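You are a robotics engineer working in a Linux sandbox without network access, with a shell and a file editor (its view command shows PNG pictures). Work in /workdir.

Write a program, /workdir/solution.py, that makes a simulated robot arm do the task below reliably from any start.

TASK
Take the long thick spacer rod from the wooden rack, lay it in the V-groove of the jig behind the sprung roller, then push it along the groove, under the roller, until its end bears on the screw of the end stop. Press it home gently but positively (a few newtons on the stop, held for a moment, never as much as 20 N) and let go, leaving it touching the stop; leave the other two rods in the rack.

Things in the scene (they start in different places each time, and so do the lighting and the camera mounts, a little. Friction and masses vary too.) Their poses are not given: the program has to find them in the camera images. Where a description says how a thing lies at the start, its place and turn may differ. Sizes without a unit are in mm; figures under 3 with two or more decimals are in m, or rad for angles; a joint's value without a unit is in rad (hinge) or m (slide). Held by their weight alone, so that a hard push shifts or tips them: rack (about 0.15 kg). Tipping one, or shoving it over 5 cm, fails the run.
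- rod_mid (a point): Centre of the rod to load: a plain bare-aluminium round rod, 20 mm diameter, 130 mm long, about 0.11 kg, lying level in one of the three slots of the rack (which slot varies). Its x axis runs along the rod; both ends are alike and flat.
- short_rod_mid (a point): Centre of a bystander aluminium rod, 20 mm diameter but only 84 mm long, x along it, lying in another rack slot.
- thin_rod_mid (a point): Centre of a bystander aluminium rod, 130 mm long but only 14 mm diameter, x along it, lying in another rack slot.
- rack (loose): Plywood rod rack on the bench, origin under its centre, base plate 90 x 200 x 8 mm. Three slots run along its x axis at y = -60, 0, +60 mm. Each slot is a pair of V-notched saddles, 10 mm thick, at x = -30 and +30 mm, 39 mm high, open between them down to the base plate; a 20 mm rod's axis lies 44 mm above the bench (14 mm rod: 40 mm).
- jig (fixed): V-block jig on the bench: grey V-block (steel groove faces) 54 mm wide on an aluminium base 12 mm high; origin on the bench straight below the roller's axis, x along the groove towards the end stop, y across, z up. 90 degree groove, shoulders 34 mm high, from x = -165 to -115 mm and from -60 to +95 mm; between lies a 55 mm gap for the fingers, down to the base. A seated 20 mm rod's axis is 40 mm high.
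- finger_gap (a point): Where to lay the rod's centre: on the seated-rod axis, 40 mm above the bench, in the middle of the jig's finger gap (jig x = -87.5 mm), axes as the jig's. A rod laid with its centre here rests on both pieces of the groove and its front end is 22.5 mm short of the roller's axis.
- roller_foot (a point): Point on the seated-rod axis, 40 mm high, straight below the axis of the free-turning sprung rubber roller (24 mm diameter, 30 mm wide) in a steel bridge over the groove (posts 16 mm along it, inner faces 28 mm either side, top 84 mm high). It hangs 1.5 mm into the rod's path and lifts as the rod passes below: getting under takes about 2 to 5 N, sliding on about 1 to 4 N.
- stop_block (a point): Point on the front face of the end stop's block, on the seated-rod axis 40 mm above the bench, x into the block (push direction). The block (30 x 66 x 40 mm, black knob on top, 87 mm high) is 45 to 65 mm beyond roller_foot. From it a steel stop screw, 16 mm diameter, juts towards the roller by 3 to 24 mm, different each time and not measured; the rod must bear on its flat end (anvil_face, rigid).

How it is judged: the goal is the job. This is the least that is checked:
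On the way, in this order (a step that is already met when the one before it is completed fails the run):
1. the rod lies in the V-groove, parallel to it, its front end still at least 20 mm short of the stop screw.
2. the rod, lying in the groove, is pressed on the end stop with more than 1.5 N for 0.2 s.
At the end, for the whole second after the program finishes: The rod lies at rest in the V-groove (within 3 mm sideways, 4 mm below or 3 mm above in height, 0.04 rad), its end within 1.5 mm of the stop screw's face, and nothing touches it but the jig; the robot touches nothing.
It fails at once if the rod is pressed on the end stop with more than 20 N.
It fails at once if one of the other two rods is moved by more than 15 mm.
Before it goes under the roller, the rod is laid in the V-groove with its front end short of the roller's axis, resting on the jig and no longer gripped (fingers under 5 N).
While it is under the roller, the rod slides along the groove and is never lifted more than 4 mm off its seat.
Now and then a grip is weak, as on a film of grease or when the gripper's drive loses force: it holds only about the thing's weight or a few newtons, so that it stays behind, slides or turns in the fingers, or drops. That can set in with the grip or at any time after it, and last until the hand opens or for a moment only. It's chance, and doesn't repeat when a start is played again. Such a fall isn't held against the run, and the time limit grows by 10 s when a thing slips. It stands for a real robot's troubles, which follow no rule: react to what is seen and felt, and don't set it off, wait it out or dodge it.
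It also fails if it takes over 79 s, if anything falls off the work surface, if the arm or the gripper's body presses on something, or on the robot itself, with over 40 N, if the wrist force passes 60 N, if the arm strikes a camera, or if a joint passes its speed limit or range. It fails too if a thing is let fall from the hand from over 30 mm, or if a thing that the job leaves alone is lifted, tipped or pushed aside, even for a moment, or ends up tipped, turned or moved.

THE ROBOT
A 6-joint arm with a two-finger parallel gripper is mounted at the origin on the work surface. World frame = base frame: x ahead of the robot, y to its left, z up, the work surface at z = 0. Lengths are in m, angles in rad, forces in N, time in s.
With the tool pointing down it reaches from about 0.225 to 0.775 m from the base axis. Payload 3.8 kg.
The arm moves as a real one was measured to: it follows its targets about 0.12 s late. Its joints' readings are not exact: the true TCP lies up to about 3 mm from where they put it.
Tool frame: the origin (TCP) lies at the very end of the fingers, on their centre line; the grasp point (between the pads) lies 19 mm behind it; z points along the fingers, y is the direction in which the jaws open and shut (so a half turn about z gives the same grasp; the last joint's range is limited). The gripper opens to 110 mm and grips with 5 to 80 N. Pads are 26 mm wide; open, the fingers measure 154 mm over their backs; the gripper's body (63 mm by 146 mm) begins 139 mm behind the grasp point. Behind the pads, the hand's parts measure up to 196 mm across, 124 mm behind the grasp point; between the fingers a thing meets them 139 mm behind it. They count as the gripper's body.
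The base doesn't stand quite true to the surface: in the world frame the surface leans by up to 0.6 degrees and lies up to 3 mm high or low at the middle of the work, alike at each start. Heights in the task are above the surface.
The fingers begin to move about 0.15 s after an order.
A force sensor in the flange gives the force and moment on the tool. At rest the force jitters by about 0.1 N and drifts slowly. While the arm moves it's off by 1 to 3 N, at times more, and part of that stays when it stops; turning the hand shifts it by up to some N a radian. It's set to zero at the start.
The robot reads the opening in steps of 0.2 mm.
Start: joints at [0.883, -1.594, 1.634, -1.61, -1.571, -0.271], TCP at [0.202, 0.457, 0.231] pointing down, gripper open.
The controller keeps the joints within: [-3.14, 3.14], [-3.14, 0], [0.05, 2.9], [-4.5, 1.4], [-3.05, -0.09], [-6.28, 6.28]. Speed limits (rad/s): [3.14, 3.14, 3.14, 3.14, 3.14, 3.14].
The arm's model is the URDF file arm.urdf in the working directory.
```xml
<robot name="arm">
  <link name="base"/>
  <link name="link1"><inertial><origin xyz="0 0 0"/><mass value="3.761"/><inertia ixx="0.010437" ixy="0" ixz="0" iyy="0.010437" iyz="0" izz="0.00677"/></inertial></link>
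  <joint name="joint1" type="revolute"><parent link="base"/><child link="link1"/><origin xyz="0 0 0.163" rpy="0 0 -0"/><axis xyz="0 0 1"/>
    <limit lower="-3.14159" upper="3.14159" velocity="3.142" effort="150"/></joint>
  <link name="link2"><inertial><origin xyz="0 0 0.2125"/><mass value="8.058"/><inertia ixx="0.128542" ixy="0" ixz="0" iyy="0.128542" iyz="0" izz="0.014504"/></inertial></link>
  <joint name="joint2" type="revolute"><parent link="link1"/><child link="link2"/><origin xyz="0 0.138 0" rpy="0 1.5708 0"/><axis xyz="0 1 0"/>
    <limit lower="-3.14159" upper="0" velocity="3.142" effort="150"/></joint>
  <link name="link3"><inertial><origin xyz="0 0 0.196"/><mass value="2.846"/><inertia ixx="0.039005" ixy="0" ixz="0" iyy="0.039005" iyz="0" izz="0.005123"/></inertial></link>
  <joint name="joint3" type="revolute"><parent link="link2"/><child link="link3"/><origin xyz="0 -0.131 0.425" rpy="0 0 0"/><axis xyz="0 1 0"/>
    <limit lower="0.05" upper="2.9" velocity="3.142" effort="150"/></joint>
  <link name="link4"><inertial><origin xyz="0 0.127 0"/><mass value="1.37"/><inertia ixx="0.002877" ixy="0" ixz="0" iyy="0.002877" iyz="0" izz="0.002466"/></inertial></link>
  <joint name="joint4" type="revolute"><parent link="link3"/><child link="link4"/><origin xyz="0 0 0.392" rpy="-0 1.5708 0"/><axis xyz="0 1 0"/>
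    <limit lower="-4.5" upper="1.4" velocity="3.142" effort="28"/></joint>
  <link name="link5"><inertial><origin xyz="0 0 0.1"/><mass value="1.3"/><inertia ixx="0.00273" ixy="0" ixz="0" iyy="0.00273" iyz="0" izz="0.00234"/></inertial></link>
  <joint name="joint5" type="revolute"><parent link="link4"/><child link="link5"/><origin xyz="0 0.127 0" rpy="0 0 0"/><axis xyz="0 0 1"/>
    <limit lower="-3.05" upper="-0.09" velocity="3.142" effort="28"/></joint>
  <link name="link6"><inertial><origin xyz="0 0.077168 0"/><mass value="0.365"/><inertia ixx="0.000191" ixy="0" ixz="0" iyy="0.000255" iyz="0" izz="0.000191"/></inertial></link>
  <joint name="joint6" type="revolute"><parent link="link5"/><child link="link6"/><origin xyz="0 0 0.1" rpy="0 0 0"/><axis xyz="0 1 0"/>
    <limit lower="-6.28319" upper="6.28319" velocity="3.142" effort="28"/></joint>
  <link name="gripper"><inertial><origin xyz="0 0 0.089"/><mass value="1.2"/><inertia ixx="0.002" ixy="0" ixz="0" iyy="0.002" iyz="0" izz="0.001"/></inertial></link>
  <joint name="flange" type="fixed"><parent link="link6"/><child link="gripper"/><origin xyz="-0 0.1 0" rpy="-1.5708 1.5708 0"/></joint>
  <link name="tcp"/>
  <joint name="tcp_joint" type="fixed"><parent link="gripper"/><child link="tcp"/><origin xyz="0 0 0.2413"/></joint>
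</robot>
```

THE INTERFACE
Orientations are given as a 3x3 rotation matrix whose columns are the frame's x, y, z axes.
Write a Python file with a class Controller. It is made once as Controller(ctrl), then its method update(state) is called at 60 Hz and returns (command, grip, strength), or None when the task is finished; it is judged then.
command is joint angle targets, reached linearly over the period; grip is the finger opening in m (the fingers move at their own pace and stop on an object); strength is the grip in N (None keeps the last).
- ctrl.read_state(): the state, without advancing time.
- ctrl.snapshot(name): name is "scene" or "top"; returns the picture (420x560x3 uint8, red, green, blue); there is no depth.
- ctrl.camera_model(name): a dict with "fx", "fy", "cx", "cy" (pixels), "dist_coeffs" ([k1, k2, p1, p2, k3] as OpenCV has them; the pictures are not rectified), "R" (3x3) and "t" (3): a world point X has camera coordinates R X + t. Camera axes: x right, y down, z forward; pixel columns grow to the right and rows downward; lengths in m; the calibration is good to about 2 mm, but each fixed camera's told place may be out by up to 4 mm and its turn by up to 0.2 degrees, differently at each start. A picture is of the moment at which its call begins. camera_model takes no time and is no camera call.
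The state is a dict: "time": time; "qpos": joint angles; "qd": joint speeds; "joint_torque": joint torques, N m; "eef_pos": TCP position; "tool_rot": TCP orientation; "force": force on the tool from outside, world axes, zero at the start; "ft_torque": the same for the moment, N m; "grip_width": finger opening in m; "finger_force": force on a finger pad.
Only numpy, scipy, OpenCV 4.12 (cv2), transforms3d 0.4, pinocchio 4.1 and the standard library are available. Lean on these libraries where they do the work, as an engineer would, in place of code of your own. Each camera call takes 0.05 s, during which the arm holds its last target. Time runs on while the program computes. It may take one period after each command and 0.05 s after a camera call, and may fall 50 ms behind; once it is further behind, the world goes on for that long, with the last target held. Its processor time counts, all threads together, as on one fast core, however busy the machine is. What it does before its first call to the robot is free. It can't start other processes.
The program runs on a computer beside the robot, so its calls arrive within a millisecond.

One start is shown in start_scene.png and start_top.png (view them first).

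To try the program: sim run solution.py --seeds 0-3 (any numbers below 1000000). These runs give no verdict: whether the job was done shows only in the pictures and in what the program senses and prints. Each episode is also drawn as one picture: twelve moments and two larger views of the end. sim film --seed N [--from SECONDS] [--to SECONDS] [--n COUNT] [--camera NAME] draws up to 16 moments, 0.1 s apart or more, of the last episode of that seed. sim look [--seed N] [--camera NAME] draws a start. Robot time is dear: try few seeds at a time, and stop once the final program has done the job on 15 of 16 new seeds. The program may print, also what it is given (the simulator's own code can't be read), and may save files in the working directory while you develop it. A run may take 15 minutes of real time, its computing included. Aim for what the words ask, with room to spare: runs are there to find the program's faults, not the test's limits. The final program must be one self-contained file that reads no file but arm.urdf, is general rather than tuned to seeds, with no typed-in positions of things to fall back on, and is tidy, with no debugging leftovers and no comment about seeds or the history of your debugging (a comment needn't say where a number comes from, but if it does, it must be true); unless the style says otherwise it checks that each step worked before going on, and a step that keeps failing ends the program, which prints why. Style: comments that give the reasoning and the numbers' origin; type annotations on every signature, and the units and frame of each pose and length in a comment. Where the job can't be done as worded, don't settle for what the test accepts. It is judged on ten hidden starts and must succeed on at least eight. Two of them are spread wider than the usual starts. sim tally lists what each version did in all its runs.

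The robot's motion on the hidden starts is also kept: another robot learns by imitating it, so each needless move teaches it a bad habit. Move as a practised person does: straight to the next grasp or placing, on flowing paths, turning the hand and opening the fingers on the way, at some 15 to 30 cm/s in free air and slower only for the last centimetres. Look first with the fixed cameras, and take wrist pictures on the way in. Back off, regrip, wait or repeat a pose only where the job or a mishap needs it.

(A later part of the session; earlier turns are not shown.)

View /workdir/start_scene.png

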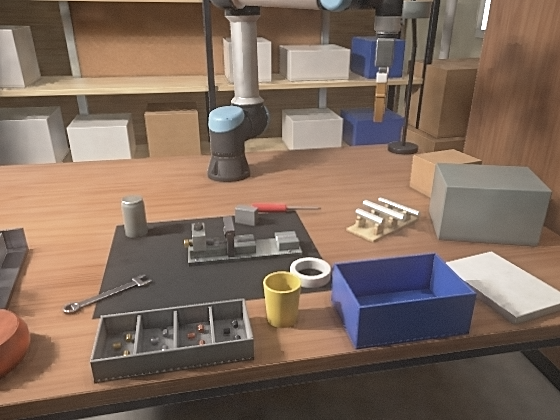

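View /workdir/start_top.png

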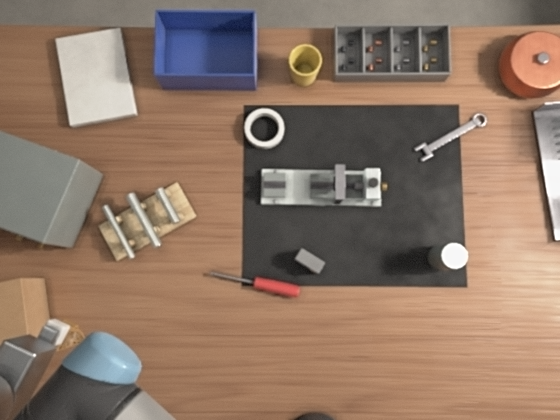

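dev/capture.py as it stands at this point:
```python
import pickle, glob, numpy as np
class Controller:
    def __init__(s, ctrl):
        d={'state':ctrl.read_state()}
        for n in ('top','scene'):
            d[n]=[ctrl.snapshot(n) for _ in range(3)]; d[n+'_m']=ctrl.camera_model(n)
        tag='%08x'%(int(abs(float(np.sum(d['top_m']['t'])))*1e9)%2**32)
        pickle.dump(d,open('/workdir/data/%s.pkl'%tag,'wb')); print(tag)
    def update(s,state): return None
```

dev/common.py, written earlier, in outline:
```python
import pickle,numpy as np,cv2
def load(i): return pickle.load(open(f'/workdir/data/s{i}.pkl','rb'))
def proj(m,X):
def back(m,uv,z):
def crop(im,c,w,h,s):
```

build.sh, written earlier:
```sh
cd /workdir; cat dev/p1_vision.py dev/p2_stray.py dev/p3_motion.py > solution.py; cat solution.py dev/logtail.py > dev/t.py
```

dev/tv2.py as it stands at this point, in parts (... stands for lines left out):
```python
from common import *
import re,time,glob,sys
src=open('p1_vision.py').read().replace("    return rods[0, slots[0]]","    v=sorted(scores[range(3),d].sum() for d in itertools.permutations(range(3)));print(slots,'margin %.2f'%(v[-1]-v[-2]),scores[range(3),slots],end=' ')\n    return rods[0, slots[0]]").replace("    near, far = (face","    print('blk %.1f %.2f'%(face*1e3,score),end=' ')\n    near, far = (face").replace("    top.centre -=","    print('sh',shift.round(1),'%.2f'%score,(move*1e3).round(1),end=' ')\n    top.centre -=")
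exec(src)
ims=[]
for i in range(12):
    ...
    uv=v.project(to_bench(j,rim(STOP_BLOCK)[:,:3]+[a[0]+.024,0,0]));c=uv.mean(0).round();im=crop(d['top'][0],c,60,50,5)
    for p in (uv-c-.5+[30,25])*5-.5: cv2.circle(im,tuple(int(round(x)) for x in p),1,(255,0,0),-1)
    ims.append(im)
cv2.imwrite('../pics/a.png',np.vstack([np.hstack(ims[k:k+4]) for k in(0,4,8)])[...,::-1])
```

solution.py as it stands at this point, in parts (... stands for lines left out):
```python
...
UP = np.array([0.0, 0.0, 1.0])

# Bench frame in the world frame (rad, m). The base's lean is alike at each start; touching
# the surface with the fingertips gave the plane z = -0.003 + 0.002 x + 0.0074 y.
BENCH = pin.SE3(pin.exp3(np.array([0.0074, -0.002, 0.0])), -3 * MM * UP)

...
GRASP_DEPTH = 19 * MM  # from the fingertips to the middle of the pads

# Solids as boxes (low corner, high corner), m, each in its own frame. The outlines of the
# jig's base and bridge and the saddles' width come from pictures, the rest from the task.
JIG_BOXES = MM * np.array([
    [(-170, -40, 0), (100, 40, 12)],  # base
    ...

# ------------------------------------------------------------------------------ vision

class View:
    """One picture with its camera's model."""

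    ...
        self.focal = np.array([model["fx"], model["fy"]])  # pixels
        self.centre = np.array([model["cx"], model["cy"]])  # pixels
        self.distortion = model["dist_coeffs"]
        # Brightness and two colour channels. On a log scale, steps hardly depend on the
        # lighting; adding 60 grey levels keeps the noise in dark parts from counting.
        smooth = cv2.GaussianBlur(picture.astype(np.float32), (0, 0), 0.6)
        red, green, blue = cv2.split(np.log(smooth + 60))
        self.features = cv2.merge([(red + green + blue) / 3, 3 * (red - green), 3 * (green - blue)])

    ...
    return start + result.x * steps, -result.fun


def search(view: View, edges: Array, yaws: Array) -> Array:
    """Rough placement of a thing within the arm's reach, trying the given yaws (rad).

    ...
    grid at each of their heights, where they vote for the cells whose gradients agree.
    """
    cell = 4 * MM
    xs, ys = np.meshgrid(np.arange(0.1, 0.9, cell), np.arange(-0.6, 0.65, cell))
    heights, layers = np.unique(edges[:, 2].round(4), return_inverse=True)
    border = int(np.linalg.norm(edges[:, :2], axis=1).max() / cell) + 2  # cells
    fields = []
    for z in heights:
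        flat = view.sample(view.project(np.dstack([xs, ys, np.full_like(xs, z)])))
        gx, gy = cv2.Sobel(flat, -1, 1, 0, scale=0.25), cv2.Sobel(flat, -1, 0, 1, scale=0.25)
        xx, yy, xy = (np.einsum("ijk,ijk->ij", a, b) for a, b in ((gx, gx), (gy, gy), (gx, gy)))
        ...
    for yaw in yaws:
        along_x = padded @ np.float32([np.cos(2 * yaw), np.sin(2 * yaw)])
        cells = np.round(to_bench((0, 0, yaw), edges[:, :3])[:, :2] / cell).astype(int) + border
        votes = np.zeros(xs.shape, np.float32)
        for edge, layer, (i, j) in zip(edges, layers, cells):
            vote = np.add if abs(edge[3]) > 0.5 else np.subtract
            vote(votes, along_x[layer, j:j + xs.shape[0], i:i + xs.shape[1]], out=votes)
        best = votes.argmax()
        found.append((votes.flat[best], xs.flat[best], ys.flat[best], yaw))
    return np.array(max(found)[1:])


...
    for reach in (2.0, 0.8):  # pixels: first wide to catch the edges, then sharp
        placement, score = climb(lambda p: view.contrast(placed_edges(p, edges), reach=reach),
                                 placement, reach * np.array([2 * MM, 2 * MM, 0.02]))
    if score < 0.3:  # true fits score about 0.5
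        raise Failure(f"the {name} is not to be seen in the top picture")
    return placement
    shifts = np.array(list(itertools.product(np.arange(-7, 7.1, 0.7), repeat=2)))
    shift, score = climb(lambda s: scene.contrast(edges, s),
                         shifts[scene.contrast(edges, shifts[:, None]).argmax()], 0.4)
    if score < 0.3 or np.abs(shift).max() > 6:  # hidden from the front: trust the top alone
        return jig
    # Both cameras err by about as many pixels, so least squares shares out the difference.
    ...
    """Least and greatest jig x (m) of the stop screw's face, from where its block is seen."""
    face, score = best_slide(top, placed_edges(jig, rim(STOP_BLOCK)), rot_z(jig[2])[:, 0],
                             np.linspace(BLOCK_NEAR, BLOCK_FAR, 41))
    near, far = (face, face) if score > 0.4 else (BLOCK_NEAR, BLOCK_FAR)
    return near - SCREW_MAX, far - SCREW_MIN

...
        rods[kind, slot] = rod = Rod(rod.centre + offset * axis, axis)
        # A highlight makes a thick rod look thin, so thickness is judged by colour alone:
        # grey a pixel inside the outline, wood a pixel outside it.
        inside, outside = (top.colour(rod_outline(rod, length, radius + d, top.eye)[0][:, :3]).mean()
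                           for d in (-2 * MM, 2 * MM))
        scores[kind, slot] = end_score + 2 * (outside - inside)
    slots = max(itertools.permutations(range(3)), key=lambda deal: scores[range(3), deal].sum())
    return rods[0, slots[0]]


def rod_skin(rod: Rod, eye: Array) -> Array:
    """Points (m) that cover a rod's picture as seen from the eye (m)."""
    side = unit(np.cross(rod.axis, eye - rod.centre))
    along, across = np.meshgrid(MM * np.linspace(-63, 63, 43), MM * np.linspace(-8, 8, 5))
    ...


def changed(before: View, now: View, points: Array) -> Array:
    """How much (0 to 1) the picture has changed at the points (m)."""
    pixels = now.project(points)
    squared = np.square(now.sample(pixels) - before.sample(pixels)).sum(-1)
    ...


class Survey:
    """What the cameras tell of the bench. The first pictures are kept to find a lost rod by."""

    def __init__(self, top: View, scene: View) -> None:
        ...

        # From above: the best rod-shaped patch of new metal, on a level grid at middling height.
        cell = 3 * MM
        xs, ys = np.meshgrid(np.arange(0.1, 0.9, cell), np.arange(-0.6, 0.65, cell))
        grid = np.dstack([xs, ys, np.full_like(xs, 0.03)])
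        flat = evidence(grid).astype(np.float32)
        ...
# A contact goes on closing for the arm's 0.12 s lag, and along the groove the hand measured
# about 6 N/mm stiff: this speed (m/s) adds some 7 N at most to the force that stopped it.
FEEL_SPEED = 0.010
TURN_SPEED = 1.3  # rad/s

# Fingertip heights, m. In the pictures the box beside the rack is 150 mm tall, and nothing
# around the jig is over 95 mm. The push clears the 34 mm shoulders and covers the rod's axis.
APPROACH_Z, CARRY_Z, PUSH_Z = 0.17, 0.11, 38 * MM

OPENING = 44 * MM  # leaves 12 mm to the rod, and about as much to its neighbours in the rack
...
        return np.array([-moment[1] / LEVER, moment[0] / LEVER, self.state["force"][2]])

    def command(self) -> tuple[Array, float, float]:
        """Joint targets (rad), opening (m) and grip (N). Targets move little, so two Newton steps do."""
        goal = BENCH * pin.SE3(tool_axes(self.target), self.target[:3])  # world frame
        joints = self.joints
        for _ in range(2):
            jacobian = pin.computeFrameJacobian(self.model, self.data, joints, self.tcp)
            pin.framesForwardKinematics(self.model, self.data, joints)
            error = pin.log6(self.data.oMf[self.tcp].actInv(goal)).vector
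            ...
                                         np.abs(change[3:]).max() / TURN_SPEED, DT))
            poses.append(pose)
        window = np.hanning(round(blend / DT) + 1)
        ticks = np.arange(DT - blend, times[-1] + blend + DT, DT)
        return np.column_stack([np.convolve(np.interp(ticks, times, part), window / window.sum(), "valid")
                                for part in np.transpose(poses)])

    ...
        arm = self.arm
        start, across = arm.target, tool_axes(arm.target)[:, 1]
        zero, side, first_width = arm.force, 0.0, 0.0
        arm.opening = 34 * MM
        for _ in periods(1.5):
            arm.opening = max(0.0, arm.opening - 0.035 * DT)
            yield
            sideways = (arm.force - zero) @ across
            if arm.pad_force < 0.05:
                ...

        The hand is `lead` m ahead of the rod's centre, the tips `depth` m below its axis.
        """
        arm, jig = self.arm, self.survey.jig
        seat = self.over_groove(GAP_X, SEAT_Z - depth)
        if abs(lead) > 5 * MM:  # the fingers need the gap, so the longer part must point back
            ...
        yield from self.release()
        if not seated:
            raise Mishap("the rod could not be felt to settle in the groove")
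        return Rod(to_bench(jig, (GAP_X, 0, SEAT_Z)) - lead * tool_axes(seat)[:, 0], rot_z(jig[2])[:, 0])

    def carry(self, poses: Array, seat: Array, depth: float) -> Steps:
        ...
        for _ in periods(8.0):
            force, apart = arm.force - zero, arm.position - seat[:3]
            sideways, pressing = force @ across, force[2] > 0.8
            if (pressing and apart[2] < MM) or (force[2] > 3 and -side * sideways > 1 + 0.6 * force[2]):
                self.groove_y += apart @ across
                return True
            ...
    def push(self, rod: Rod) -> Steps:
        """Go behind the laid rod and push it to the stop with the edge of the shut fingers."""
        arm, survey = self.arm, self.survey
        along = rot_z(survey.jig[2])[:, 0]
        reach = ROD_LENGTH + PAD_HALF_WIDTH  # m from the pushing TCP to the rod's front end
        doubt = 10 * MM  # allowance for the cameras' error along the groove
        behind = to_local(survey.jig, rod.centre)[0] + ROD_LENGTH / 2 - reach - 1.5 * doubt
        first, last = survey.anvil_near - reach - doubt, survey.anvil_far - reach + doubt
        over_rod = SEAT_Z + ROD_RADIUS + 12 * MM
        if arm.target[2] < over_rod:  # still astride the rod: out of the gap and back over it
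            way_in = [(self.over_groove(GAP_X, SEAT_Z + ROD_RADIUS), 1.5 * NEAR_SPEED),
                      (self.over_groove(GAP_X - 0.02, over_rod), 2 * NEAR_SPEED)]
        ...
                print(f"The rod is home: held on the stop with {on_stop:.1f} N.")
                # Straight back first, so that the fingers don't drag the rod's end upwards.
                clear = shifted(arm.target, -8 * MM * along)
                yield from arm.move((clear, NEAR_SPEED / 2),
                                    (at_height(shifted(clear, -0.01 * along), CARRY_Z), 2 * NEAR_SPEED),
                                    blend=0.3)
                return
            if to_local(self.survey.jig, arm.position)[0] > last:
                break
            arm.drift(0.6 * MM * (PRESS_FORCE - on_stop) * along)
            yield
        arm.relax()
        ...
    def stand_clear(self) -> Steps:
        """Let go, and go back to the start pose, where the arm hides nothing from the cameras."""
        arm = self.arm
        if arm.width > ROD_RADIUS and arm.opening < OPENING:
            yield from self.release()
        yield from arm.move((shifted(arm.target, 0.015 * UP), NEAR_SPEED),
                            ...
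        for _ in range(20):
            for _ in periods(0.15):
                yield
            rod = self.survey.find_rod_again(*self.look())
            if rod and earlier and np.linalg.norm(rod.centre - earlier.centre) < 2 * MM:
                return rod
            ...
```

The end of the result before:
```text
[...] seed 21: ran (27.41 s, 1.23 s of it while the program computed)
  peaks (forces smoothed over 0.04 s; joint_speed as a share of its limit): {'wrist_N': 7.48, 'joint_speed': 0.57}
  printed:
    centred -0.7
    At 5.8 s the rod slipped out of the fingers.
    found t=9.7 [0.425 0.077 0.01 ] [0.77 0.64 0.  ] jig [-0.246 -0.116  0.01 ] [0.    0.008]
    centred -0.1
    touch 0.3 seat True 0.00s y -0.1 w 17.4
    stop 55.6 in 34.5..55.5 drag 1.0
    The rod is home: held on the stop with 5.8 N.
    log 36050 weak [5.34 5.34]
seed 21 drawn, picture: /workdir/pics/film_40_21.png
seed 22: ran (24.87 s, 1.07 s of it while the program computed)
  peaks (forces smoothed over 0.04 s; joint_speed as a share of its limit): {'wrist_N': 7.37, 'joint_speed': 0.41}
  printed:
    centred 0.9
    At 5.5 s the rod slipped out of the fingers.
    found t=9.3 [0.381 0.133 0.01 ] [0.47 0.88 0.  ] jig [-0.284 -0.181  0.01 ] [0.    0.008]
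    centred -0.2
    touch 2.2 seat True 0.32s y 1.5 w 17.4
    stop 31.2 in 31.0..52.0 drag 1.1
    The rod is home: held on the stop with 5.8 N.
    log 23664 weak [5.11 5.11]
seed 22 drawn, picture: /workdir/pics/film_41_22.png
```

```bash
cd /workdir; cp solution.py dev/old.py; cat > dev/p2_stray.py <<'E'


class Survey:
    """What the cameras tell of the bench. The first pictures are kept to find a lost rod by."""

    def __init__(self, top: View, scene: View) -> None:
        self.top, self.scene = top, scene
        self.jig = find_jig(top, scene)  # placement
        self.anvil_near, self.anvil_far = find_anvil_range(top, self.jig)  # m, jig x
        self.rack = find_rack(top)  # placement
        self.racked = find_racked_rod(top, self.rack)  # the rod as it lies at the start
        self.laid = Rod(to_bench(self.jig, (GAP_X, 0, SEAT_Z)),  # and as it is to be laid
                        rot_z(self.jig[2])[:, 0])

    def in_groove(self, rod: Rod) -> bool:
        """Whether both of the rod's ends are between the groove's lips, at about its height."""
        ends = to_local(self.jig, rod.centre + np.outer((-0.5, 0.5), ROD_LENGTH * rod.axis))
        return bool(JIG_BOXES[1, 0, 0] < ends[:, 0].mean() < 10 * MM
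                    and np.abs(ends[:, 1]).max() < 6 * MM
                    and np.abs(ends[:, 2] - SEAT_Z).max() < 10 * MM)

    def choose_hold(self, rod: Rod, tried: list[Array]) -> tuple[float, float]:
        """Where to grip a lost rod: m along it from its centre, and the tips' m below its axis.

        The fingers need room beside it: none of the jig or the rack, no other thing in the
        first picture, and none of the places (m) where they have been `tried` in vain.
        """
        if np.linalg.norm(np.cross(rod.centre - self.racked.centre, self.racked.axis)) < MM:
            between_saddles = (to_bench(self.rack, np.zeros(3)) - rod.centre) @ rod.axis
            return between_saddles, GRASP_DEPTH
        depth = ROD_RADIUS - 2 * MM  # the tips stop just short of whatever it lies on
        along, across = np.meshgrid(MM * np.arange(-16, 17, 4), MM * np.r_[-35:-16:3, 17:36:3])
        tips = (np.outer(along, rod.axis) + np.outer(across, unit(np.cross(UP, rod.axis)))
                - depth * UP)  # m from the hold: both open tips, with a few mm to spare

        def cost(offset: float) -> float:
            """A collision weighs most; other things equal, a hold near the centre is best."""
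            hold = rod.centre + offset * rod.axis
            hits = 0.0
            for placement, boxes in ((self.jig, JIG_BOXES), (self.rack, RACK_BOXES)):
                points = to_local(placement, hold + tips)[:, None]
                under = (points < boxes[:, 1]).all(-1) & (points > boxes[:, 0])[..., :2].all(-1)
                hits += under.any(1).mean()
            clutter = self.top.sample(self.top.project(hold + tips))[:, 0].std()
            failed = sum(np.linalg.norm(hold - place) < 12 * MM for place in tried)
            return 10 * hits + 3 * failed + clutter + 2 * abs(offset)

        return min(MM * np.arange(-56, 57, 8), key=cost), depth


def rod_skin(rod: Rod, eye: Array) -> Array:
    """Points (m) that cover a rod's picture as seen from the eye (m)."""
    side = unit(np.cross(rod.axis, eye - rod.centre))
    along, across = np.meshgrid(MM * np.linspace(-63, 63, 43), MM * np.linspace(-8, 8, 5))
    return rod.centre + np.outer(along, rod.axis) + np.outer(across, side)


def rod_at(pose: Array) -> Rod:
    """The rod with the given x, y, z of its centre (m) and yaw and rise of its axis (rad)."""
    return Rod(pose[:3], rot_z(pose[3]) @ (np.cos(pose[4]), 0, np.sin(pose[4])))


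def changed(before: View, now: View, points: Array) -> Array:
    """How much (0 to 1) the picture has changed at the points (m)."""
    pixels = now.project(points)
    squared = np.square(now.sample(pixels) - before.sample(pixels)).sum(-1)
    return squared / (squared + 0.2 ** 2)


class RodFinder:
    """Finds the rod wherever it lies, in new pictures taken with the arm at its start pose."""

    def __init__(self, survey: Survey, top: View, scene: View) -> None:
        self.survey, self.top, self.scene = survey, top, scene
        top.centre, scene.centre = survey.top.centre, survey.scene.centre
        # The first top picture, blanked where the rod was, in case it is still there.
        outline = cv2.convexHull(np.int32(top.project(rod_skin(survey.racked, top.eye)).round()))
        self.before = copy.copy(survey.top)
        self.before.features = cv2.fillConvexPoly(survey.top.features.copy(), outline, (0, 0, 0))

    def find(self) -> Rod | None:
        """The rod, if it is to be seen."""
        ends = self.spot()
        if ends is None:
            return None
        return (self.on_seat(ends, self.survey.racked, 30 * MM)
                or self.on_seat(ends, self.survey.laid, 90 * MM) or self.astray(ends))

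    def new_metal(self, points: Array) -> Array:
        """How much (0 to 1) the points (m) have changed into neither wood nor the dark mat."""
        brightness = np.exp(self.top.sample(self.top.project(points))[..., 0]) - DARK_LEVEL
        return (changed(self.before, self.top, points) * np.interp(brightness, (70, 110), (0, 1))
                * np.interp(self.top.colour(points), (0.25, 0.5), (1, 0)))

    def spot(self) -> Array | None:
        """A point (m) on the top camera's line of sight to each end of the likeliest rod."""
        cell = 3 * MM
        grid = reach_grid(cell, 30 * MM)  # between the heights at which the rod may lie
        metal = self.new_metal(grid).astype(np.float32)
        offsets = cell * np.dstack(np.meshgrid(np.arange(-24, 25), np.arange(-24, 25)))
        found = []
        for yaw in np.radians(np.arange(0, 180, 4)):
            along, across = np.moveaxis(np.abs(offsets @ rot_z(yaw)[:2, :2]), -1, 0)
            body = (along < ROD_LENGTH / 2) & (across < 8 * MM)
            flanks = (along < ROD_LENGTH / 2) & (np.abs(across - 22 * MM) < 6 * MM)
            template = np.float32(body / body.sum() - 0.5 * flanks / flanks.sum())
            match = cv2.filter2D(metal, -1, template)
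            found.append((match.max(), match.argmax(), yaw))
        share, index, yaw = max(found)
        if share < 0.25:  # of the rod's area
            return None
        return grid.reshape(-1, 3)[index] + np.outer((-0.5, 0.5), ROD_LENGTH * rot_z(yaw)[:, 0])

    def lifted(self, points: Array, heights: ArrayLike) -> Array:
        """The points (m) moved along the top camera's lines of sight to the heights (m)."""
        rays = points - self.top.eye
        return self.top.eye + rays * (np.subtract(heights, self.top.eye[2]) / rays[:, 2])[:, None]

    def on_seat(self, ends: Array, seat: Rod, reach: float) -> Rod | None:
        """The rod, if the spotted ends line up with a V-shaped seat, within `reach` m along it."""
        apart = self.lifted(ends, seat.centre[2]) - seat.centre
        slide = (apart @ seat.axis).mean()
        if abs(slide) > reach or np.abs(apart @ np.cross(UP, seat.axis)).max() > 7 * MM:
            return None
        rims = rod_outline(seat, ROD_LENGTH, ROD_RADIUS, self.top.eye)[1]
        slide, _ = best_slide(self.top, rims, seat.axis, slide + MM * np.arange(-8, 8.1, 0.5))
        return Rod(seat.centre + slide * seat.axis, seat.axis)

    def fit(self, pose: Array) -> float:
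        """How well a rod at the pose (as for `rod_at`) explains both pictures."""
        rod = rod_at(pose)
        outline = rod_outline(rod, ROD_LENGTH, ROD_RADIUS, self.top.eye)
        return (self.new_metal(rod_skin(rod, self.top.eye)).mean()
                + changed(self.survey.scene, self.scene, rod_skin(rod, self.scene.eye)).mean()
                + np.mean([self.top.contrast(edges) for edges in outline]))

    def astray(self, ends: Array) -> Rod:
        """The rod lying anyhow: the scene camera tells how high each spotted end (m) is."""
        guesses = []
        for heights in itertools.product(MM * np.arange(10, 71, 6), repeat=2):
            back, front = self.lifted(ends, heights)
            x, y, z = unit(front - back)
            guesses.append(np.r_[(back + front) / 2, np.arctan2(y, x), np.arcsin(z)])
        # The small bias downwards puts a rod that is hidden from the front on the bench.
        guess = max(guesses, key=lambda pose: self.fit(pose) - 3 * pose[2])
        if guess[2] > 17 * MM:
            return rod_at(climb(self.fit, guess, (3 * MM, 3 * MM, 3 * MM, 0.04, 0.06))[0])
        # Flat on the bench, so its height is known exactly.
        (x, y, yaw), _ = climb(lambda p: self.fit(np.r_[p[:2], ROD_RADIUS, p[2], 0]),
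                               guess[[0, 1, 3]], (3 * MM, 3 * MM, 0.04))
        return rod_at(np.array([x, y, ROD_RADIUS, yaw, 0]))
E
python3 - <<'E'
def edit(fn,pairs):
    s=open(fn).read()
    for a,b in pairs:
        assert s.count(a)==1,a
        s=s.replace(a,b)
    open(fn,'w').write(s)
edit('dev/p1_vision.py',[
("gave the plane z =","gave about z ="),
("saddles' width come from pictures, the rest from the task.","saddles' width are read off pictures, the rest is given."),
("class View:",'DARK_LEVEL = 60  # grey levels added before taking logs, so that noise in dark parts stays small\n\n\nclass View:'),
("""On a log scale, steps hardly depend on the
        # lighting; adding 60 grey levels keeps the noise in dark parts from counting.""","On a log scale, steps depend little on lighting."),
("smooth + 60","smooth + DARK_LEVEL"),
("def search(view",'''def reach_grid(cell: float, z: float) -> Array:
    """Points (m) `cell` m apart at height z (m), over all that the arm reaches ahead of it."""
    xs, ys = np.meshgrid(np.arange(0.1, 0.9, cell), np.arange(-0.7, 0.7, cell))
    return np.dstack([xs, ys, np.full_like(xs, z)])


def search(view'''),
("    xs, ys = np.meshgrid(np.arange(0.1, 0.9, cell), np.arange(-0.6, 0.65, cell))\n","    grid = reach_grid(cell, 0.0)\n    rows, columns, _ = grid.shape\n"),
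("view.project(np.dstack([xs, ys, np.full_like(xs, z)]))","view.project(grid + z * UP)"),
("np.zeros(xs.shape, np","np.zeros((rows, columns), np"),
("j:j + xs.shape[0], i:i + xs.shape[1]","j:j + rows, i:i + columns"),
("""        best = votes.argmax()
        found.append((votes.flat[best], xs.flat[best], ys.flat[best], yaw))""","        found.append((votes.max(), *grid.reshape(-1, 3)[votes.argmax(), :2], yaw))"),
("""        inside, outside = (top.colour(rod_outline(rod, length, radius + d, top.eye)[0][:, :3]).mean()
                           for d in (-2 * MM, 2 * MM))
        scores[kind, slot] = end_score + 2 * (outside - inside)""","""        inside, outside = (rod_outline(rod, length, radius + d, top.eye)[0][:, :3]
                           for d in (-2 * MM, 2 * MM))
        scores[kind, slot] = end_score + 2 * (top.colour(outside) - top.colour(inside)).mean()"""),
("    near, far = (face, face)","    # A true fit scores over 0.45. In doubt the whole range stands, which only slows the push.\n    near, far = (face, face)"),
])
edit('dev/p3_motion.py',[
("and nothing\n# around the jig is over 95 mm. The push","and the can\n# near the jig 95 mm. The push"),
("APPROACH_Z, CARRY_Z, PUSH_Z = 0.17, 0.11, 38 * MM","APPROACH_Z, CARRY_Z, PUSH_Z = 170 * MM, 110 * MM, 38 * MM"),
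('''grip (N). Targets move little, so two Newton steps do."""''','''grip (N) for the present target."""'''),
("        for _ in range(2):\n","        for _ in range(2):  # Newton steps; two do, as the target moves little in a period\n"),
("""        ticks = np.arange(DT - blend, times[-1] + blend + DT, DT)
        return np.column_stack([np.convolve(np.interp(ticks, times, part), window / window.sum(), "valid")""","""        window /= window.sum()
        ticks = np.arange(DT - blend, times[-1] + blend + DT, DT)
        return np.column_stack([np.convolve(np.interp(ticks, times, part), window, "valid")"""),
("""        arm.opening = 34 * MM
        for _ in periods(1.5):
            arm.opening = max(0.0, arm.opening - 0.035 * DT)
""","""        # The order runs 0.15 s ahead of the fingers, and they take a little longer to squeeze.
        for order in np.arange(34 * MM, 4 * MM, -CLOSE_SPEED * DT):
            arm.opening = order
"""),
("TURN_SPEED = 1.3  # rad/s\n","TURN_SPEED = 1.3  # rad/s\nCLOSE_SPEED = 0.035  # m/s of the jaws near the rod, slow enough for the arm to follow one pad\n"),
("Rod(to_bench(jig, (GAP_X, 0, SEAT_Z)) - lead * tool_axes(seat)[:, 0], rot_z(jig[2])[:, 0])","Rod(laid.centre - lead * tool_axes(seat)[:, 0], laid.axis)"),
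("arm, jig = self.arm, self.survey.jig","arm, jig, laid = self.arm, self.survey.jig, self.survey.laid"),
("            if (pressing and apart[2] < MM) or (force[2] > 3 and -side * sideways > 1 + 0.6 * force[2]):","            on_far_flank = force[2] > 3 and -side * sideways > 1 + 0.6 * force[2]\n            if on_far_flank or (pressing and apart[2] < MM):"),
("along = rot_z(survey.jig[2])[:, 0]","along = survey.laid.axis"),
("        behind = to_local","        # Jig x (m) of the TCP: where it comes down, and the span in which it may feel the stop.\n        behind = to_local"),
("        over_rod = SEAT_Z + ROD_RADIUS + 12 * MM\n","        over_rod = SEAT_Z + ROD_RADIUS + 12 * MM  # m, fingertip height\n"),
("""                yield from arm.move((clear, NEAR_SPEED / 2),
                                    (at_height(shifted(clear, -0.01 * along), CARRY_Z), 2 * NEAR_SPEED),
                                    blend=0.3)""","""                away = at_height(shifted(clear, -10 * MM * along), CARRY_Z)
                yield from arm.move((clear, NEAR_SPEED / 2), (away, 2 * NEAR_SPEED), blend=0.3)"""),
("            arm.drift(0.6 * MM * (PRESS_FORCE - on_stop) * along)","            arm.drift(0.6 * MM * (PRESS_FORCE - on_stop) * along)  # mm/s per N, as in seating"),
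("if arm.width > ROD_RADIUS and arm.opening < OPENING:","if arm.opening < OPENING and arm.width > 3 * MM:  # told to shut, yet held apart"),
("self.survey.find_rod_again(*self.look())","RodFinder(self.survey, *self.look()).find()"),
])
E
sh dev/build.sh; awk 'length>100' solution.py
sed -i "s/range(3)/range(1)/; s#data/%s.pkl#data/c%s.pkl#" dev/capture.py; sim run dev/capture.py --seeds 100-123 | tail -1
cat > dev/tv3.py <<'E'
from common import *
import glob
src=open('../solution.py').read().replace("    return rods[0, slots[0]]","    v=sorted(scores[range(3),d].sum() for d in itertools.permutations(range(3)));print('margin %.2f'%(v[-1]-v[-2]),end=' ')\n    return rods[0, slots[0]]").replace("    near, far = (face","    print('blk %.1f %.2f'%(face*1e3,score),end=' ')\n    near, far = (face").replace("    if score < 0.3 or","    print('sh',shift.round(1),'%.2f'%score,end=' ')\n    if score < 0.3 or").replace("    return np.array(max(found)[1:])","    b=max(found);print('%.2f'%(max([f[0] for f in found if np.hypot(f[1]-b[1],f[2]-b[2])>.025]+[0])/b[0]),end=' ')\n    return np.array(max(found)[1:])").replace("    if score < 0.3:","    print('(%.2f)'%score,end=' ')\n    if score < 0.3:")
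exec(src)
ims=[]
for f in sorted(glob.glob('../data/c*.pkl')):
    d=pickle.load(open(f,'rb'));v=View(d['top'][0],d['top_m']);S=Survey(v,View(d['scene'][0],d['scene_m']));print(S.jig.round(2),S.rack.round(2))
    im=cv2.resize(d['top'][0],None,fx=2,fy=2)
    for p in v.project(np.vstack([rod_outline(S.racked,.13,.01,v.eye)[0],rod_outline(S.laid,.13,.01,v.eye)[0]])[:,:3]): cv2.circle(im,tuple(int(x*2+1) for x in p),1,(255,0,0),-1)
    ims.append(cv2.resize(im[180:620,160:1000],(630,330),interpolation=cv2.INTER_AREA))
cv2.imwrite('../pics/a.png',np.vstack([np.hstack(ims[k:k+3]) for k in range(0,24,3)])[...,::-1])
for f in sorted(glob.glob('../data/s*_1.pkl')):
    V=lambda d:[View(d[n][0],d[n+'_m']) for n in('top','scene')]
    S=Survey(*V(pickle.load(open(f.replace('_1.','_0.'),'rb'))));print('\n  ',f,RodFinder(S,*V(pickle.load(open(f,'rb')))).find())
E
cd dev; python3 tv3.py
```

View /workdir/pics/a.png

```bash
cd /workdir; cat > dev/errtail.py <<'E'
_Log=Controller
class Controller(_Log):
    def run(s):
        s.groove_y=ERR
        yield from _Log.run(s)
        a=s.arm;x=to_local(s.jig,a.target[:3])[0];al=s.survey.laid.axis
        yield from a.move((s.over_groove(x,PUSH_Z),.1),(s.over_groove(x+.014,PUSH_Z),.03))
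        t=None
        for _ in periods(4):
            a.drift(.002*al);yield
            if t is None and a.pad_force>.05: t=a.position@al
            if a.pad_force>2: break
        print('retouch: travel from first touch to 4 N: %.2f mm'%((a.position@al-t)*1e3))
        yield from a.move((s.over_groove(x,PUSH_Z),.05))
E
for p in "10 0.0095" "8 -0.0095"; do set -- $p; (cat dev/t.py dev/errtail.py; echo ERR=$2) > dev/e.py; sim run dev/e.py --seeds $1; done
```

```text
24 run
0.80 (0.50) sh [4.4 0.1] 0.49 blk 58.0 0.58 0.68 (0.52) margin 0.20 [ 0.55 -0.17 -1.68] [ 0.59  0.27 -0.12]
0.75 (0.49) sh [-2.   2.2] 0.47 blk 45.5 0.49 0.69 (0.40) margin 0.17 [ 0.46 -0.14 -1.38] [ 0.46  0.29 -0.  ]
0.76 (0.44) sh [ 3.2 -0.4] 0.47 blk 58.0 0.51 0.60 (0.59) margin 0.16 [ 0.53 -0.17 -1.45] [ 0.47  0.15 -0.12]
0.72 (0.54) sh [-0.2  2.5] 0.47 blk 53.0 0.60 0.67 (0.60) margin 0.21 [ 0.66 -0.17 -1.8 ] [0.62 0.23 0.14]
0.76 (0.50) sh [0.1 0.9] 0.46 blk 52.0 0.58 0.74 (0.52) margin 0.19 [ 0.64 -0.13 -1.52] [0.51 0.29 0.32]
0.74 (0.48) sh [-2.2  0.6] 0.35 blk 46.5 0.56 0.62 (0.63) margin 0.19 [ 0.45 -0.17 -1.86] [0.54 0.13 0.29]
0.80 (0.47) sh [-5.8  2.1] 0.44 blk 62.5 0.54 0.60 (0.57) margin 0.20 [ 0.64 -0.19 -1.36] [0.49 0.35 0.14]
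0.72 (0.51) sh [2.3 1.8] 0.44 blk 55.5 0.62 0.64 (0.63) margin 0.15 [ 0.68 -0.11 -1.43] [ 0.47  0.21 -0.18]
0.75 (0.50) sh [ 1.2 -0.9] 0.48 blk 50.0 0.55 0.61 (0.55) margin 0.30 [ 0.68 -0.1  -1.66] [ 0.54  0.29 -0.31]
0.82 (0.45) sh [-0.2  1.2] 0.44 blk 55.5 0.56 0.67 (0.54) margin 0.18 [ 0.56 -0.08 -1.3 ] [0.54 0.36 0.6 ]
0.74 (0.52) sh [-4.1 -2.7] 0.47 blk 53.0 0.63 0.62 (0.55) margin 0.20 [ 0.59 -0.1  -1.57] [ 0.56  0.28 -0.09]
0.75 (0.50) sh [ 3.  -0.3] 0.47 blk 65.0 0.59 0.67 (0.49) margin 0.20 [ 0.55 -0.19 -1.85] [0.41 0.3  0.22]
0.70 (0.48) sh [4.2 1. ] 0.45 blk 58.5 0.59 0.63 (0.57) margin 0.26 [ 0.66 -0.15 -1.53] [0.39 0.36 0.25]
0.75 (0.54) sh [-3.7 -0.1] 0.48 blk 61.0 0.61 0.71 (0.57) margin 0.23 [ 0.61 -0.06 -1.79] [ 0.61  0.27 -0.52]
0.77 (0.50) sh [1.6 0.8] 0.47 blk 57.5 0.55 0.67 (0.58) margin 0.24 [ 0.49 -0.16 -1.48] [ 0.6   0.19 -0.57]
0.71 (0.52) sh [1.4 5.2] 0.49 blk 50.5 0.60 0.63 (0.51) margin 0.25 [ 0.68 -0.17 -1.58] [0.5  0.28 0.09]
0.81 (0.49) sh [-1.5 -0.7] 0.49 blk 48.5 0.50 0.58 (0.49) margin 0.21 [ 0.56 -0.13 -1.76] [0.52 0.33 0.07]
0.79 (0.51) sh [-2.2 -0.7] 0.49 blk 59.5 0.64 0.57 (0.59) margin 0.24 [ 0.59 -0.14 -1.69] [ 0.48  0.14 -0.14]
0.68 (0.47) sh [-1.8  0.3] 0.44 blk 56.0 0.55 0.67 (0.55) margin 0.24 [ 0.66 -0.07 -1.66] [ 0.5   0.35 -0.52]
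0.83 (0.51) sh [-0.3 -0.3] 0.49 blk 65.0 0.64 0.56 (0.59) margin 0.14 [ 0.58 -0.09 -1.6 ] [0.55 0.34 0.06]
0.80 (0.49) sh [1.2 2.2] 0.45 blk 62.0 0.63 0.61 (0.48) margin 0.20 [ 0.53 -0.09 -1.75] [ 0.55  0.21 -0.08]
0.75 (0.48) sh [2.9 0.2] 0.47 blk 61.5 0.56 0.63 (0.64) margin 0.11 [ 0.58 -0.19 -1.48] [ 0.45  0.16 -0.64]
0.71 (0.49) sh [-1.9  1.1] 0.41 blk 56.0 0.52 0.71 (0.61) margin 0.23 [ 0.65 -0.12 -1.74] [ 0.59  0.25 -0.2 ]
0.81 (0.47) sh [-0.5 -0.3] 0.48 blk 54.5 0.59 0.70 (0.54) margin 0.19 [ 0.46 -0.12 -1.51] [ 0.58  0.29 -0.35]
0.75 (0.48) sh [-1.1  0.8] 0.40 blk 58.5 0.62 0.61 (0.54) margin 0.15 
   ../data/s15237_1.pkl Rod(centre=array([0.5979, 0.2283, 0.01  ]), axis=array([-0.9897,  0.1432,  0.    ]))
0.74 (0.51) sh [ 2.3 -0.1] 0.45 blk 55.0 0.61 0.67 (0.58) margin 0.23 
   ../data/s23664_1.pkl Rod(centre=array([0.3814, 0.1332, 0.01  ]), axis=array([0.4725, 0.8813, 0.    ]))
0.76 (0.45) sh [-0.6  2.2] 0.43 blk 53.0 0.46 0.68 (0.64) margin 0.17 
   ../data/s25901_1.pkl Rod(centre=array([0.4974, 0.0938, 0.044 ]), axis=array([ 0.9919, -0.1268,  0.    ]))
0.72 (0.48) sh [-1.2  0.9] 0.46 blk 45.0 0.49 0.51 (0.54) margin 0.17 
   ../data/s27121_1.pkl Rod(centre=array([ 0.6541, -0.0529,  0.04  ]), axis=array([-0.1337, -0.991 ,  0.    ]))
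0.67 (0.46) sh [0.7 0.8] 0.49 blk 54.5 0.58 0.61 (0.57) margin 0.18 
   ../data/s28917_1.pkl Rod(centre=array([0.6035, 0.0526, 0.01  ]), axis=array([0.648 , 0.7616, 0.    ]))
0.81 (0.52) sh [-1.7 -0.6] 0.45 blk 58.5 0.60 0.64 (0.54) margin 0.14 
   ../data/s36050_1.pkl Rod(centre=array([0.4251, 0.0772, 0.01  ]), axis=array([0.7646, 0.6445, 0.    ]))
0.76 (0.48) sh [0.7 2. ] 0.46 blk 65.0 0.54 0.68 (0.58) margin 0.16 
   ../data/s36068_1.pkl Rod(centre=array([0.5126, 0.33  , 0.01  ]), axis=array([0.9766, 0.2149, 0.    ]))
0.72 (0.52) sh [-1.6 -0.8] 0.44 blk 51.5 0.60 0.70 (0.50) margin 0.16 
   ../data/s39604_1.pkl Rod(centre=array([0.5834, 0.2434, 0.0203]), axis=array([0.9193, 0.3196, 0.2297]))
0.76 (0.51) sh [-2.2  3.1] 0.44 blk 49.5 0.54 0.64 (0.56) margin 0.20 
   ../data/s43061_1.pkl Rod(centre=array([0.5051, 0.1338, 0.044 ]), axis=array([ 0.9724, -0.2332,  0.    ]))
0.76 (0.47) sh [-1.2  1.3] 0.49 blk 56.5 0.58 0.64 (0.51) margin 0.10 
   ../data/s43464_1.pkl Rod(centre=array([0.6515, 0.0003, 0.0273]), axis=array([0.5805, 0.8017, 0.1425]))
0.74 (0.50) sh [1.1 0.9] 0.47 blk 47.5 0.53 0.73 (0.54) margin 0.17 
   ../data/s45850_1.pkl Rod(centre=array([ 0.6165, -0.1161,  0.04  ]), axis=array([ 0.0437, -0.999 ,  0.    ]))
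0.72 (0.44) sh [-0.5 -0.2] 0.43 blk 46.0 0.43 0.59 (0.50) margin 0.22 
   ../data/s55593_1.pkl Rod(centre=array([0.51  , 0.0917, 0.01  ]), axis=array([-0.7887,  0.6148,  0.    ]))
0.79 (0.47) sh [3.1 2.1] 0.49 blk 58.0 0.58 0.72 (0.56) margin 0.16 
   ../data/s62154_1.pkl Rod(centre=array([ 0.518 , -0.0432,  0.04  ]), axis=array([-0.0952, -0.9955,  0.    ]))
```

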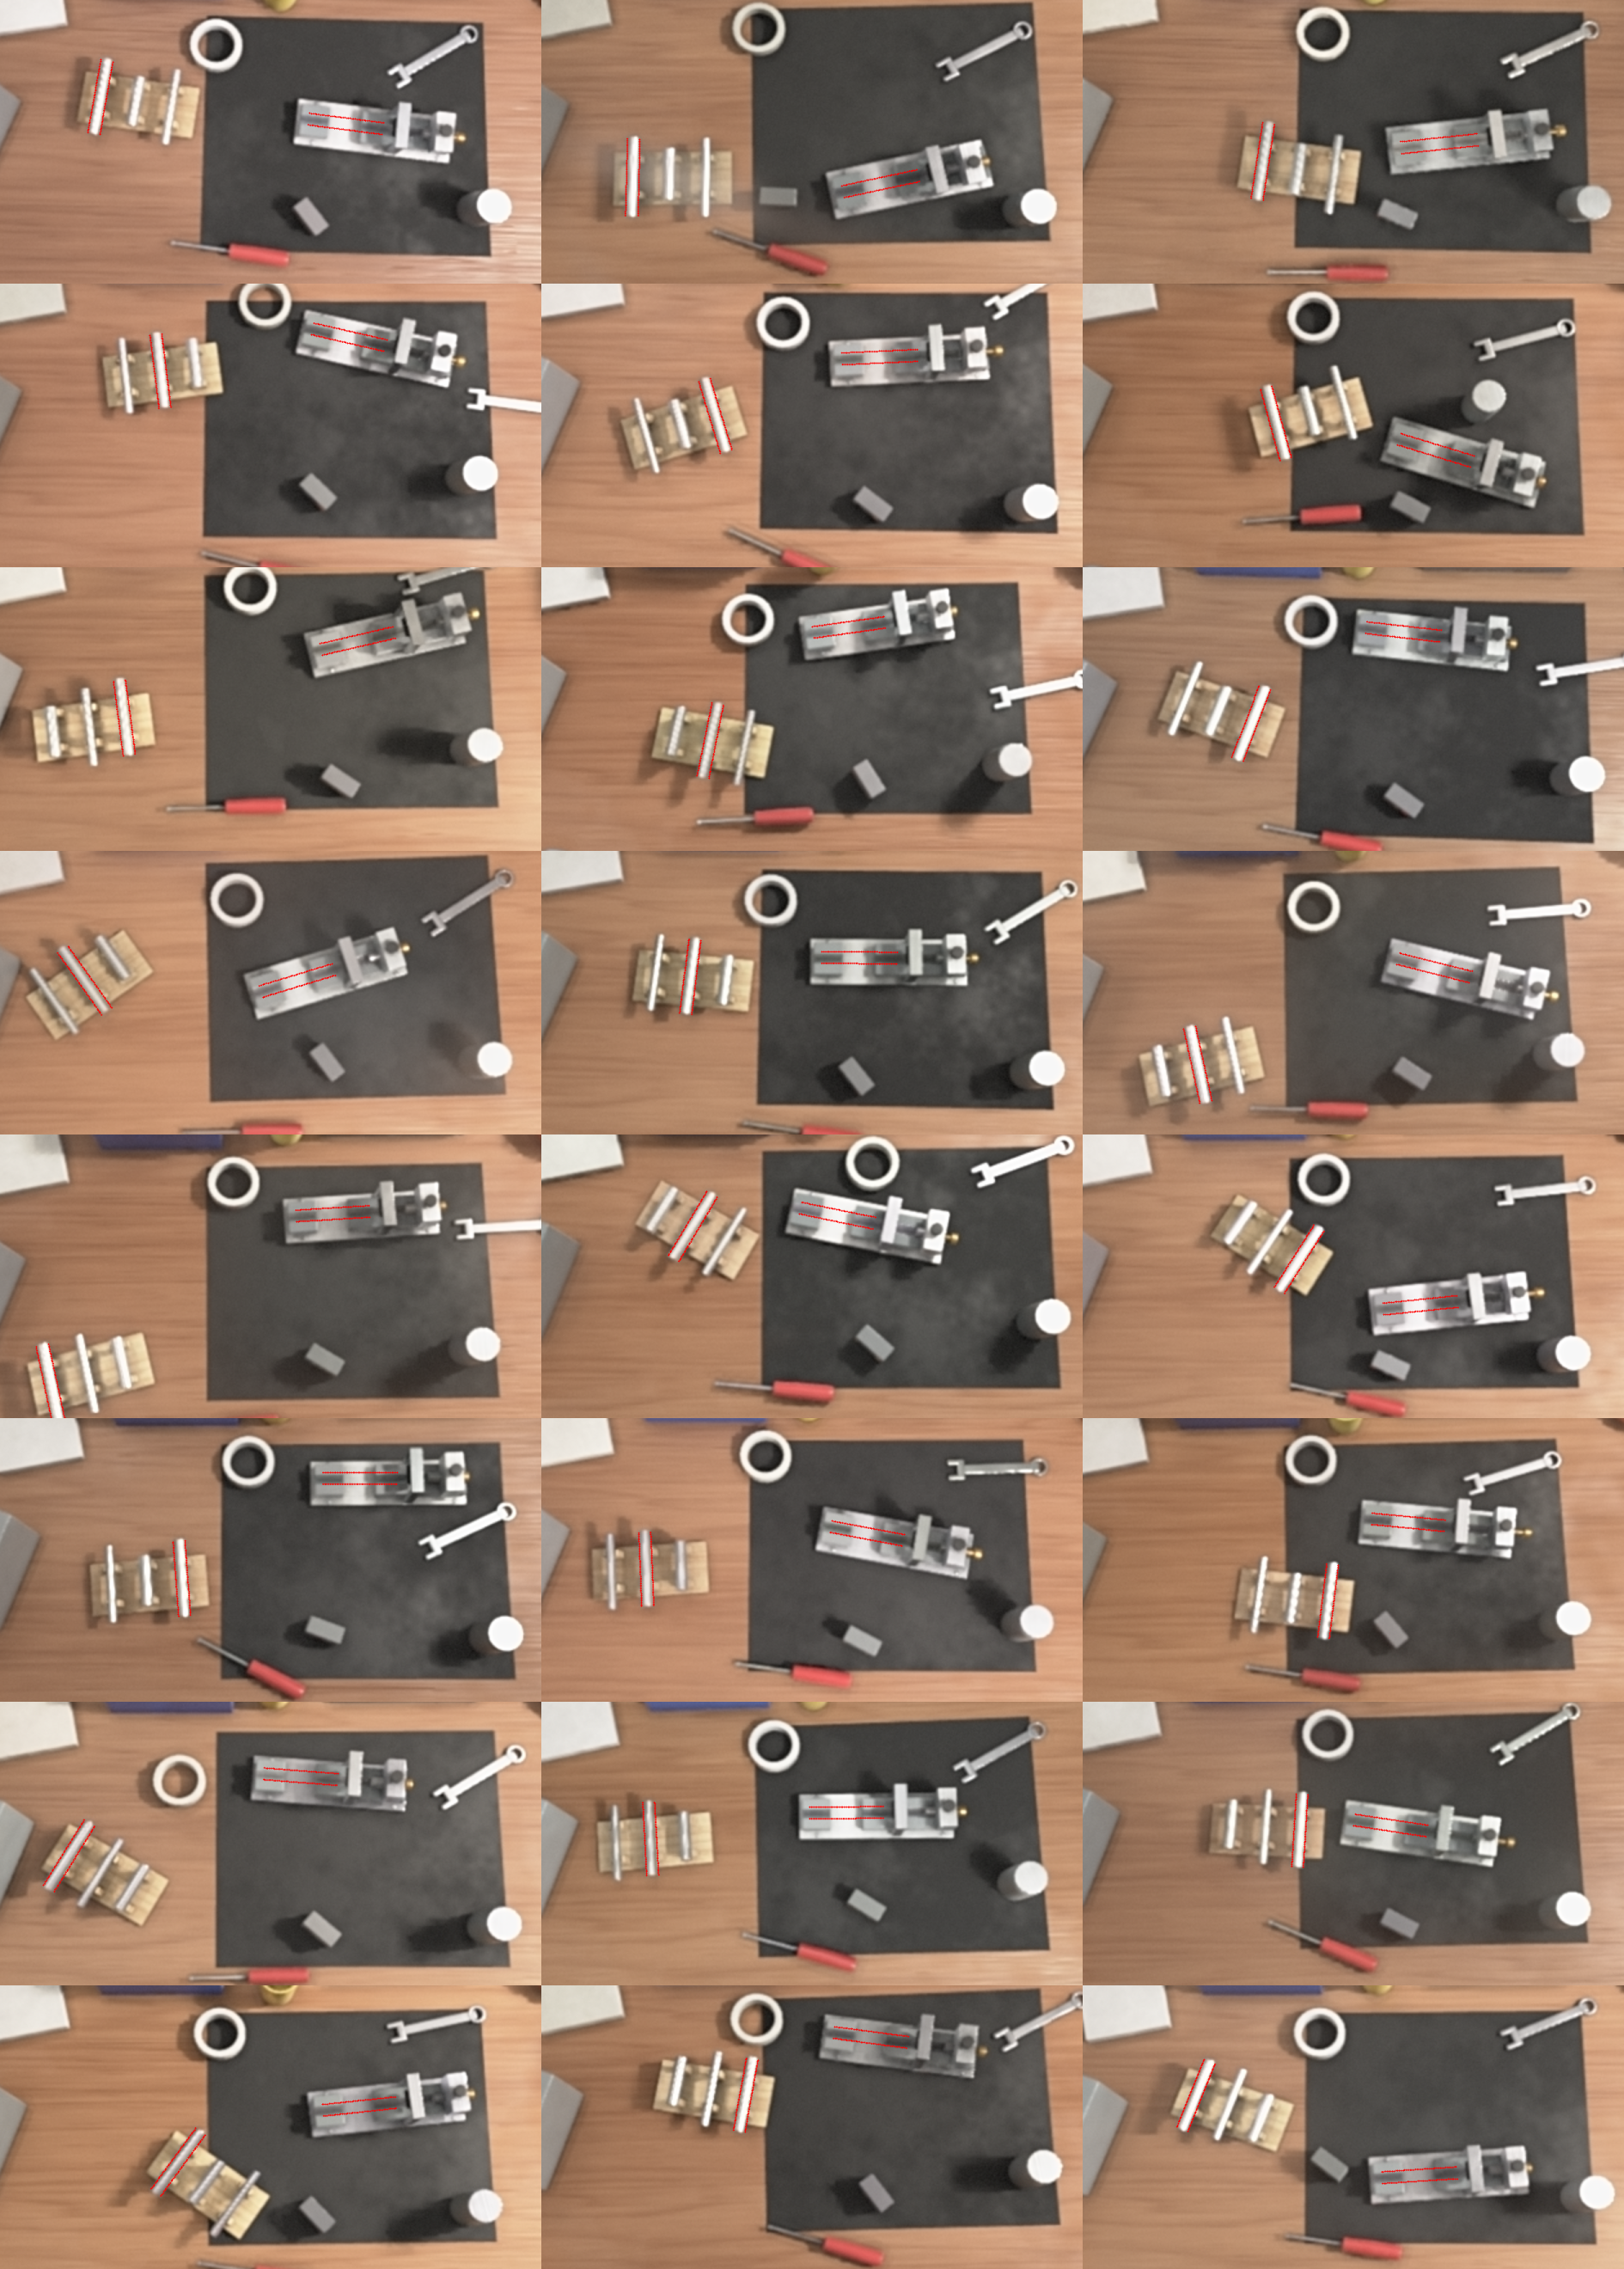

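```text
seed 10: ran (20.7 s, 0.35 s of it while the program computed)
  peaks (forces smoothed over 0.04 s; joint_speed as a share of its limit): {'wrist_N': 7.2, 'joint_speed': 0.43}
  printed:
    centred 2.2
    touch 4.3 seat True 1.70s y 0.7 w 17.4
    stop 39.5 in 31.5..52.5 drag 1.1
    The rod is home: held on the stop with 5.9 N.
    retouch: travel from first touch to 4 N: 0.34 mm
    log 22772 weak -
seed 10 drawn, picture: /workdir/pics/film_66_10.png
1 run
seed 8: ran (24.36 s, 0.39 s of it while the program computed)
  peaks (forces smoothed over 0.04 s; joint_speed as a share of its limit): {'wrist_N': 9.22, 'joint_speed': 0.51}
  printed:
    centred 1.7
    touch 4.0 seat True 6.18s y -1.7 w 17.4
    stop 38.8 in 39.0..60.0 drag 1.0
    The rod is home: held on the stop with 6.0 N.
    retouch: travel from first touch to 4 N: 0.33 mm
    log 14785 weak -
seed 8 drawn, picture: /workdir/pics/film_67_8.png
1 run
```

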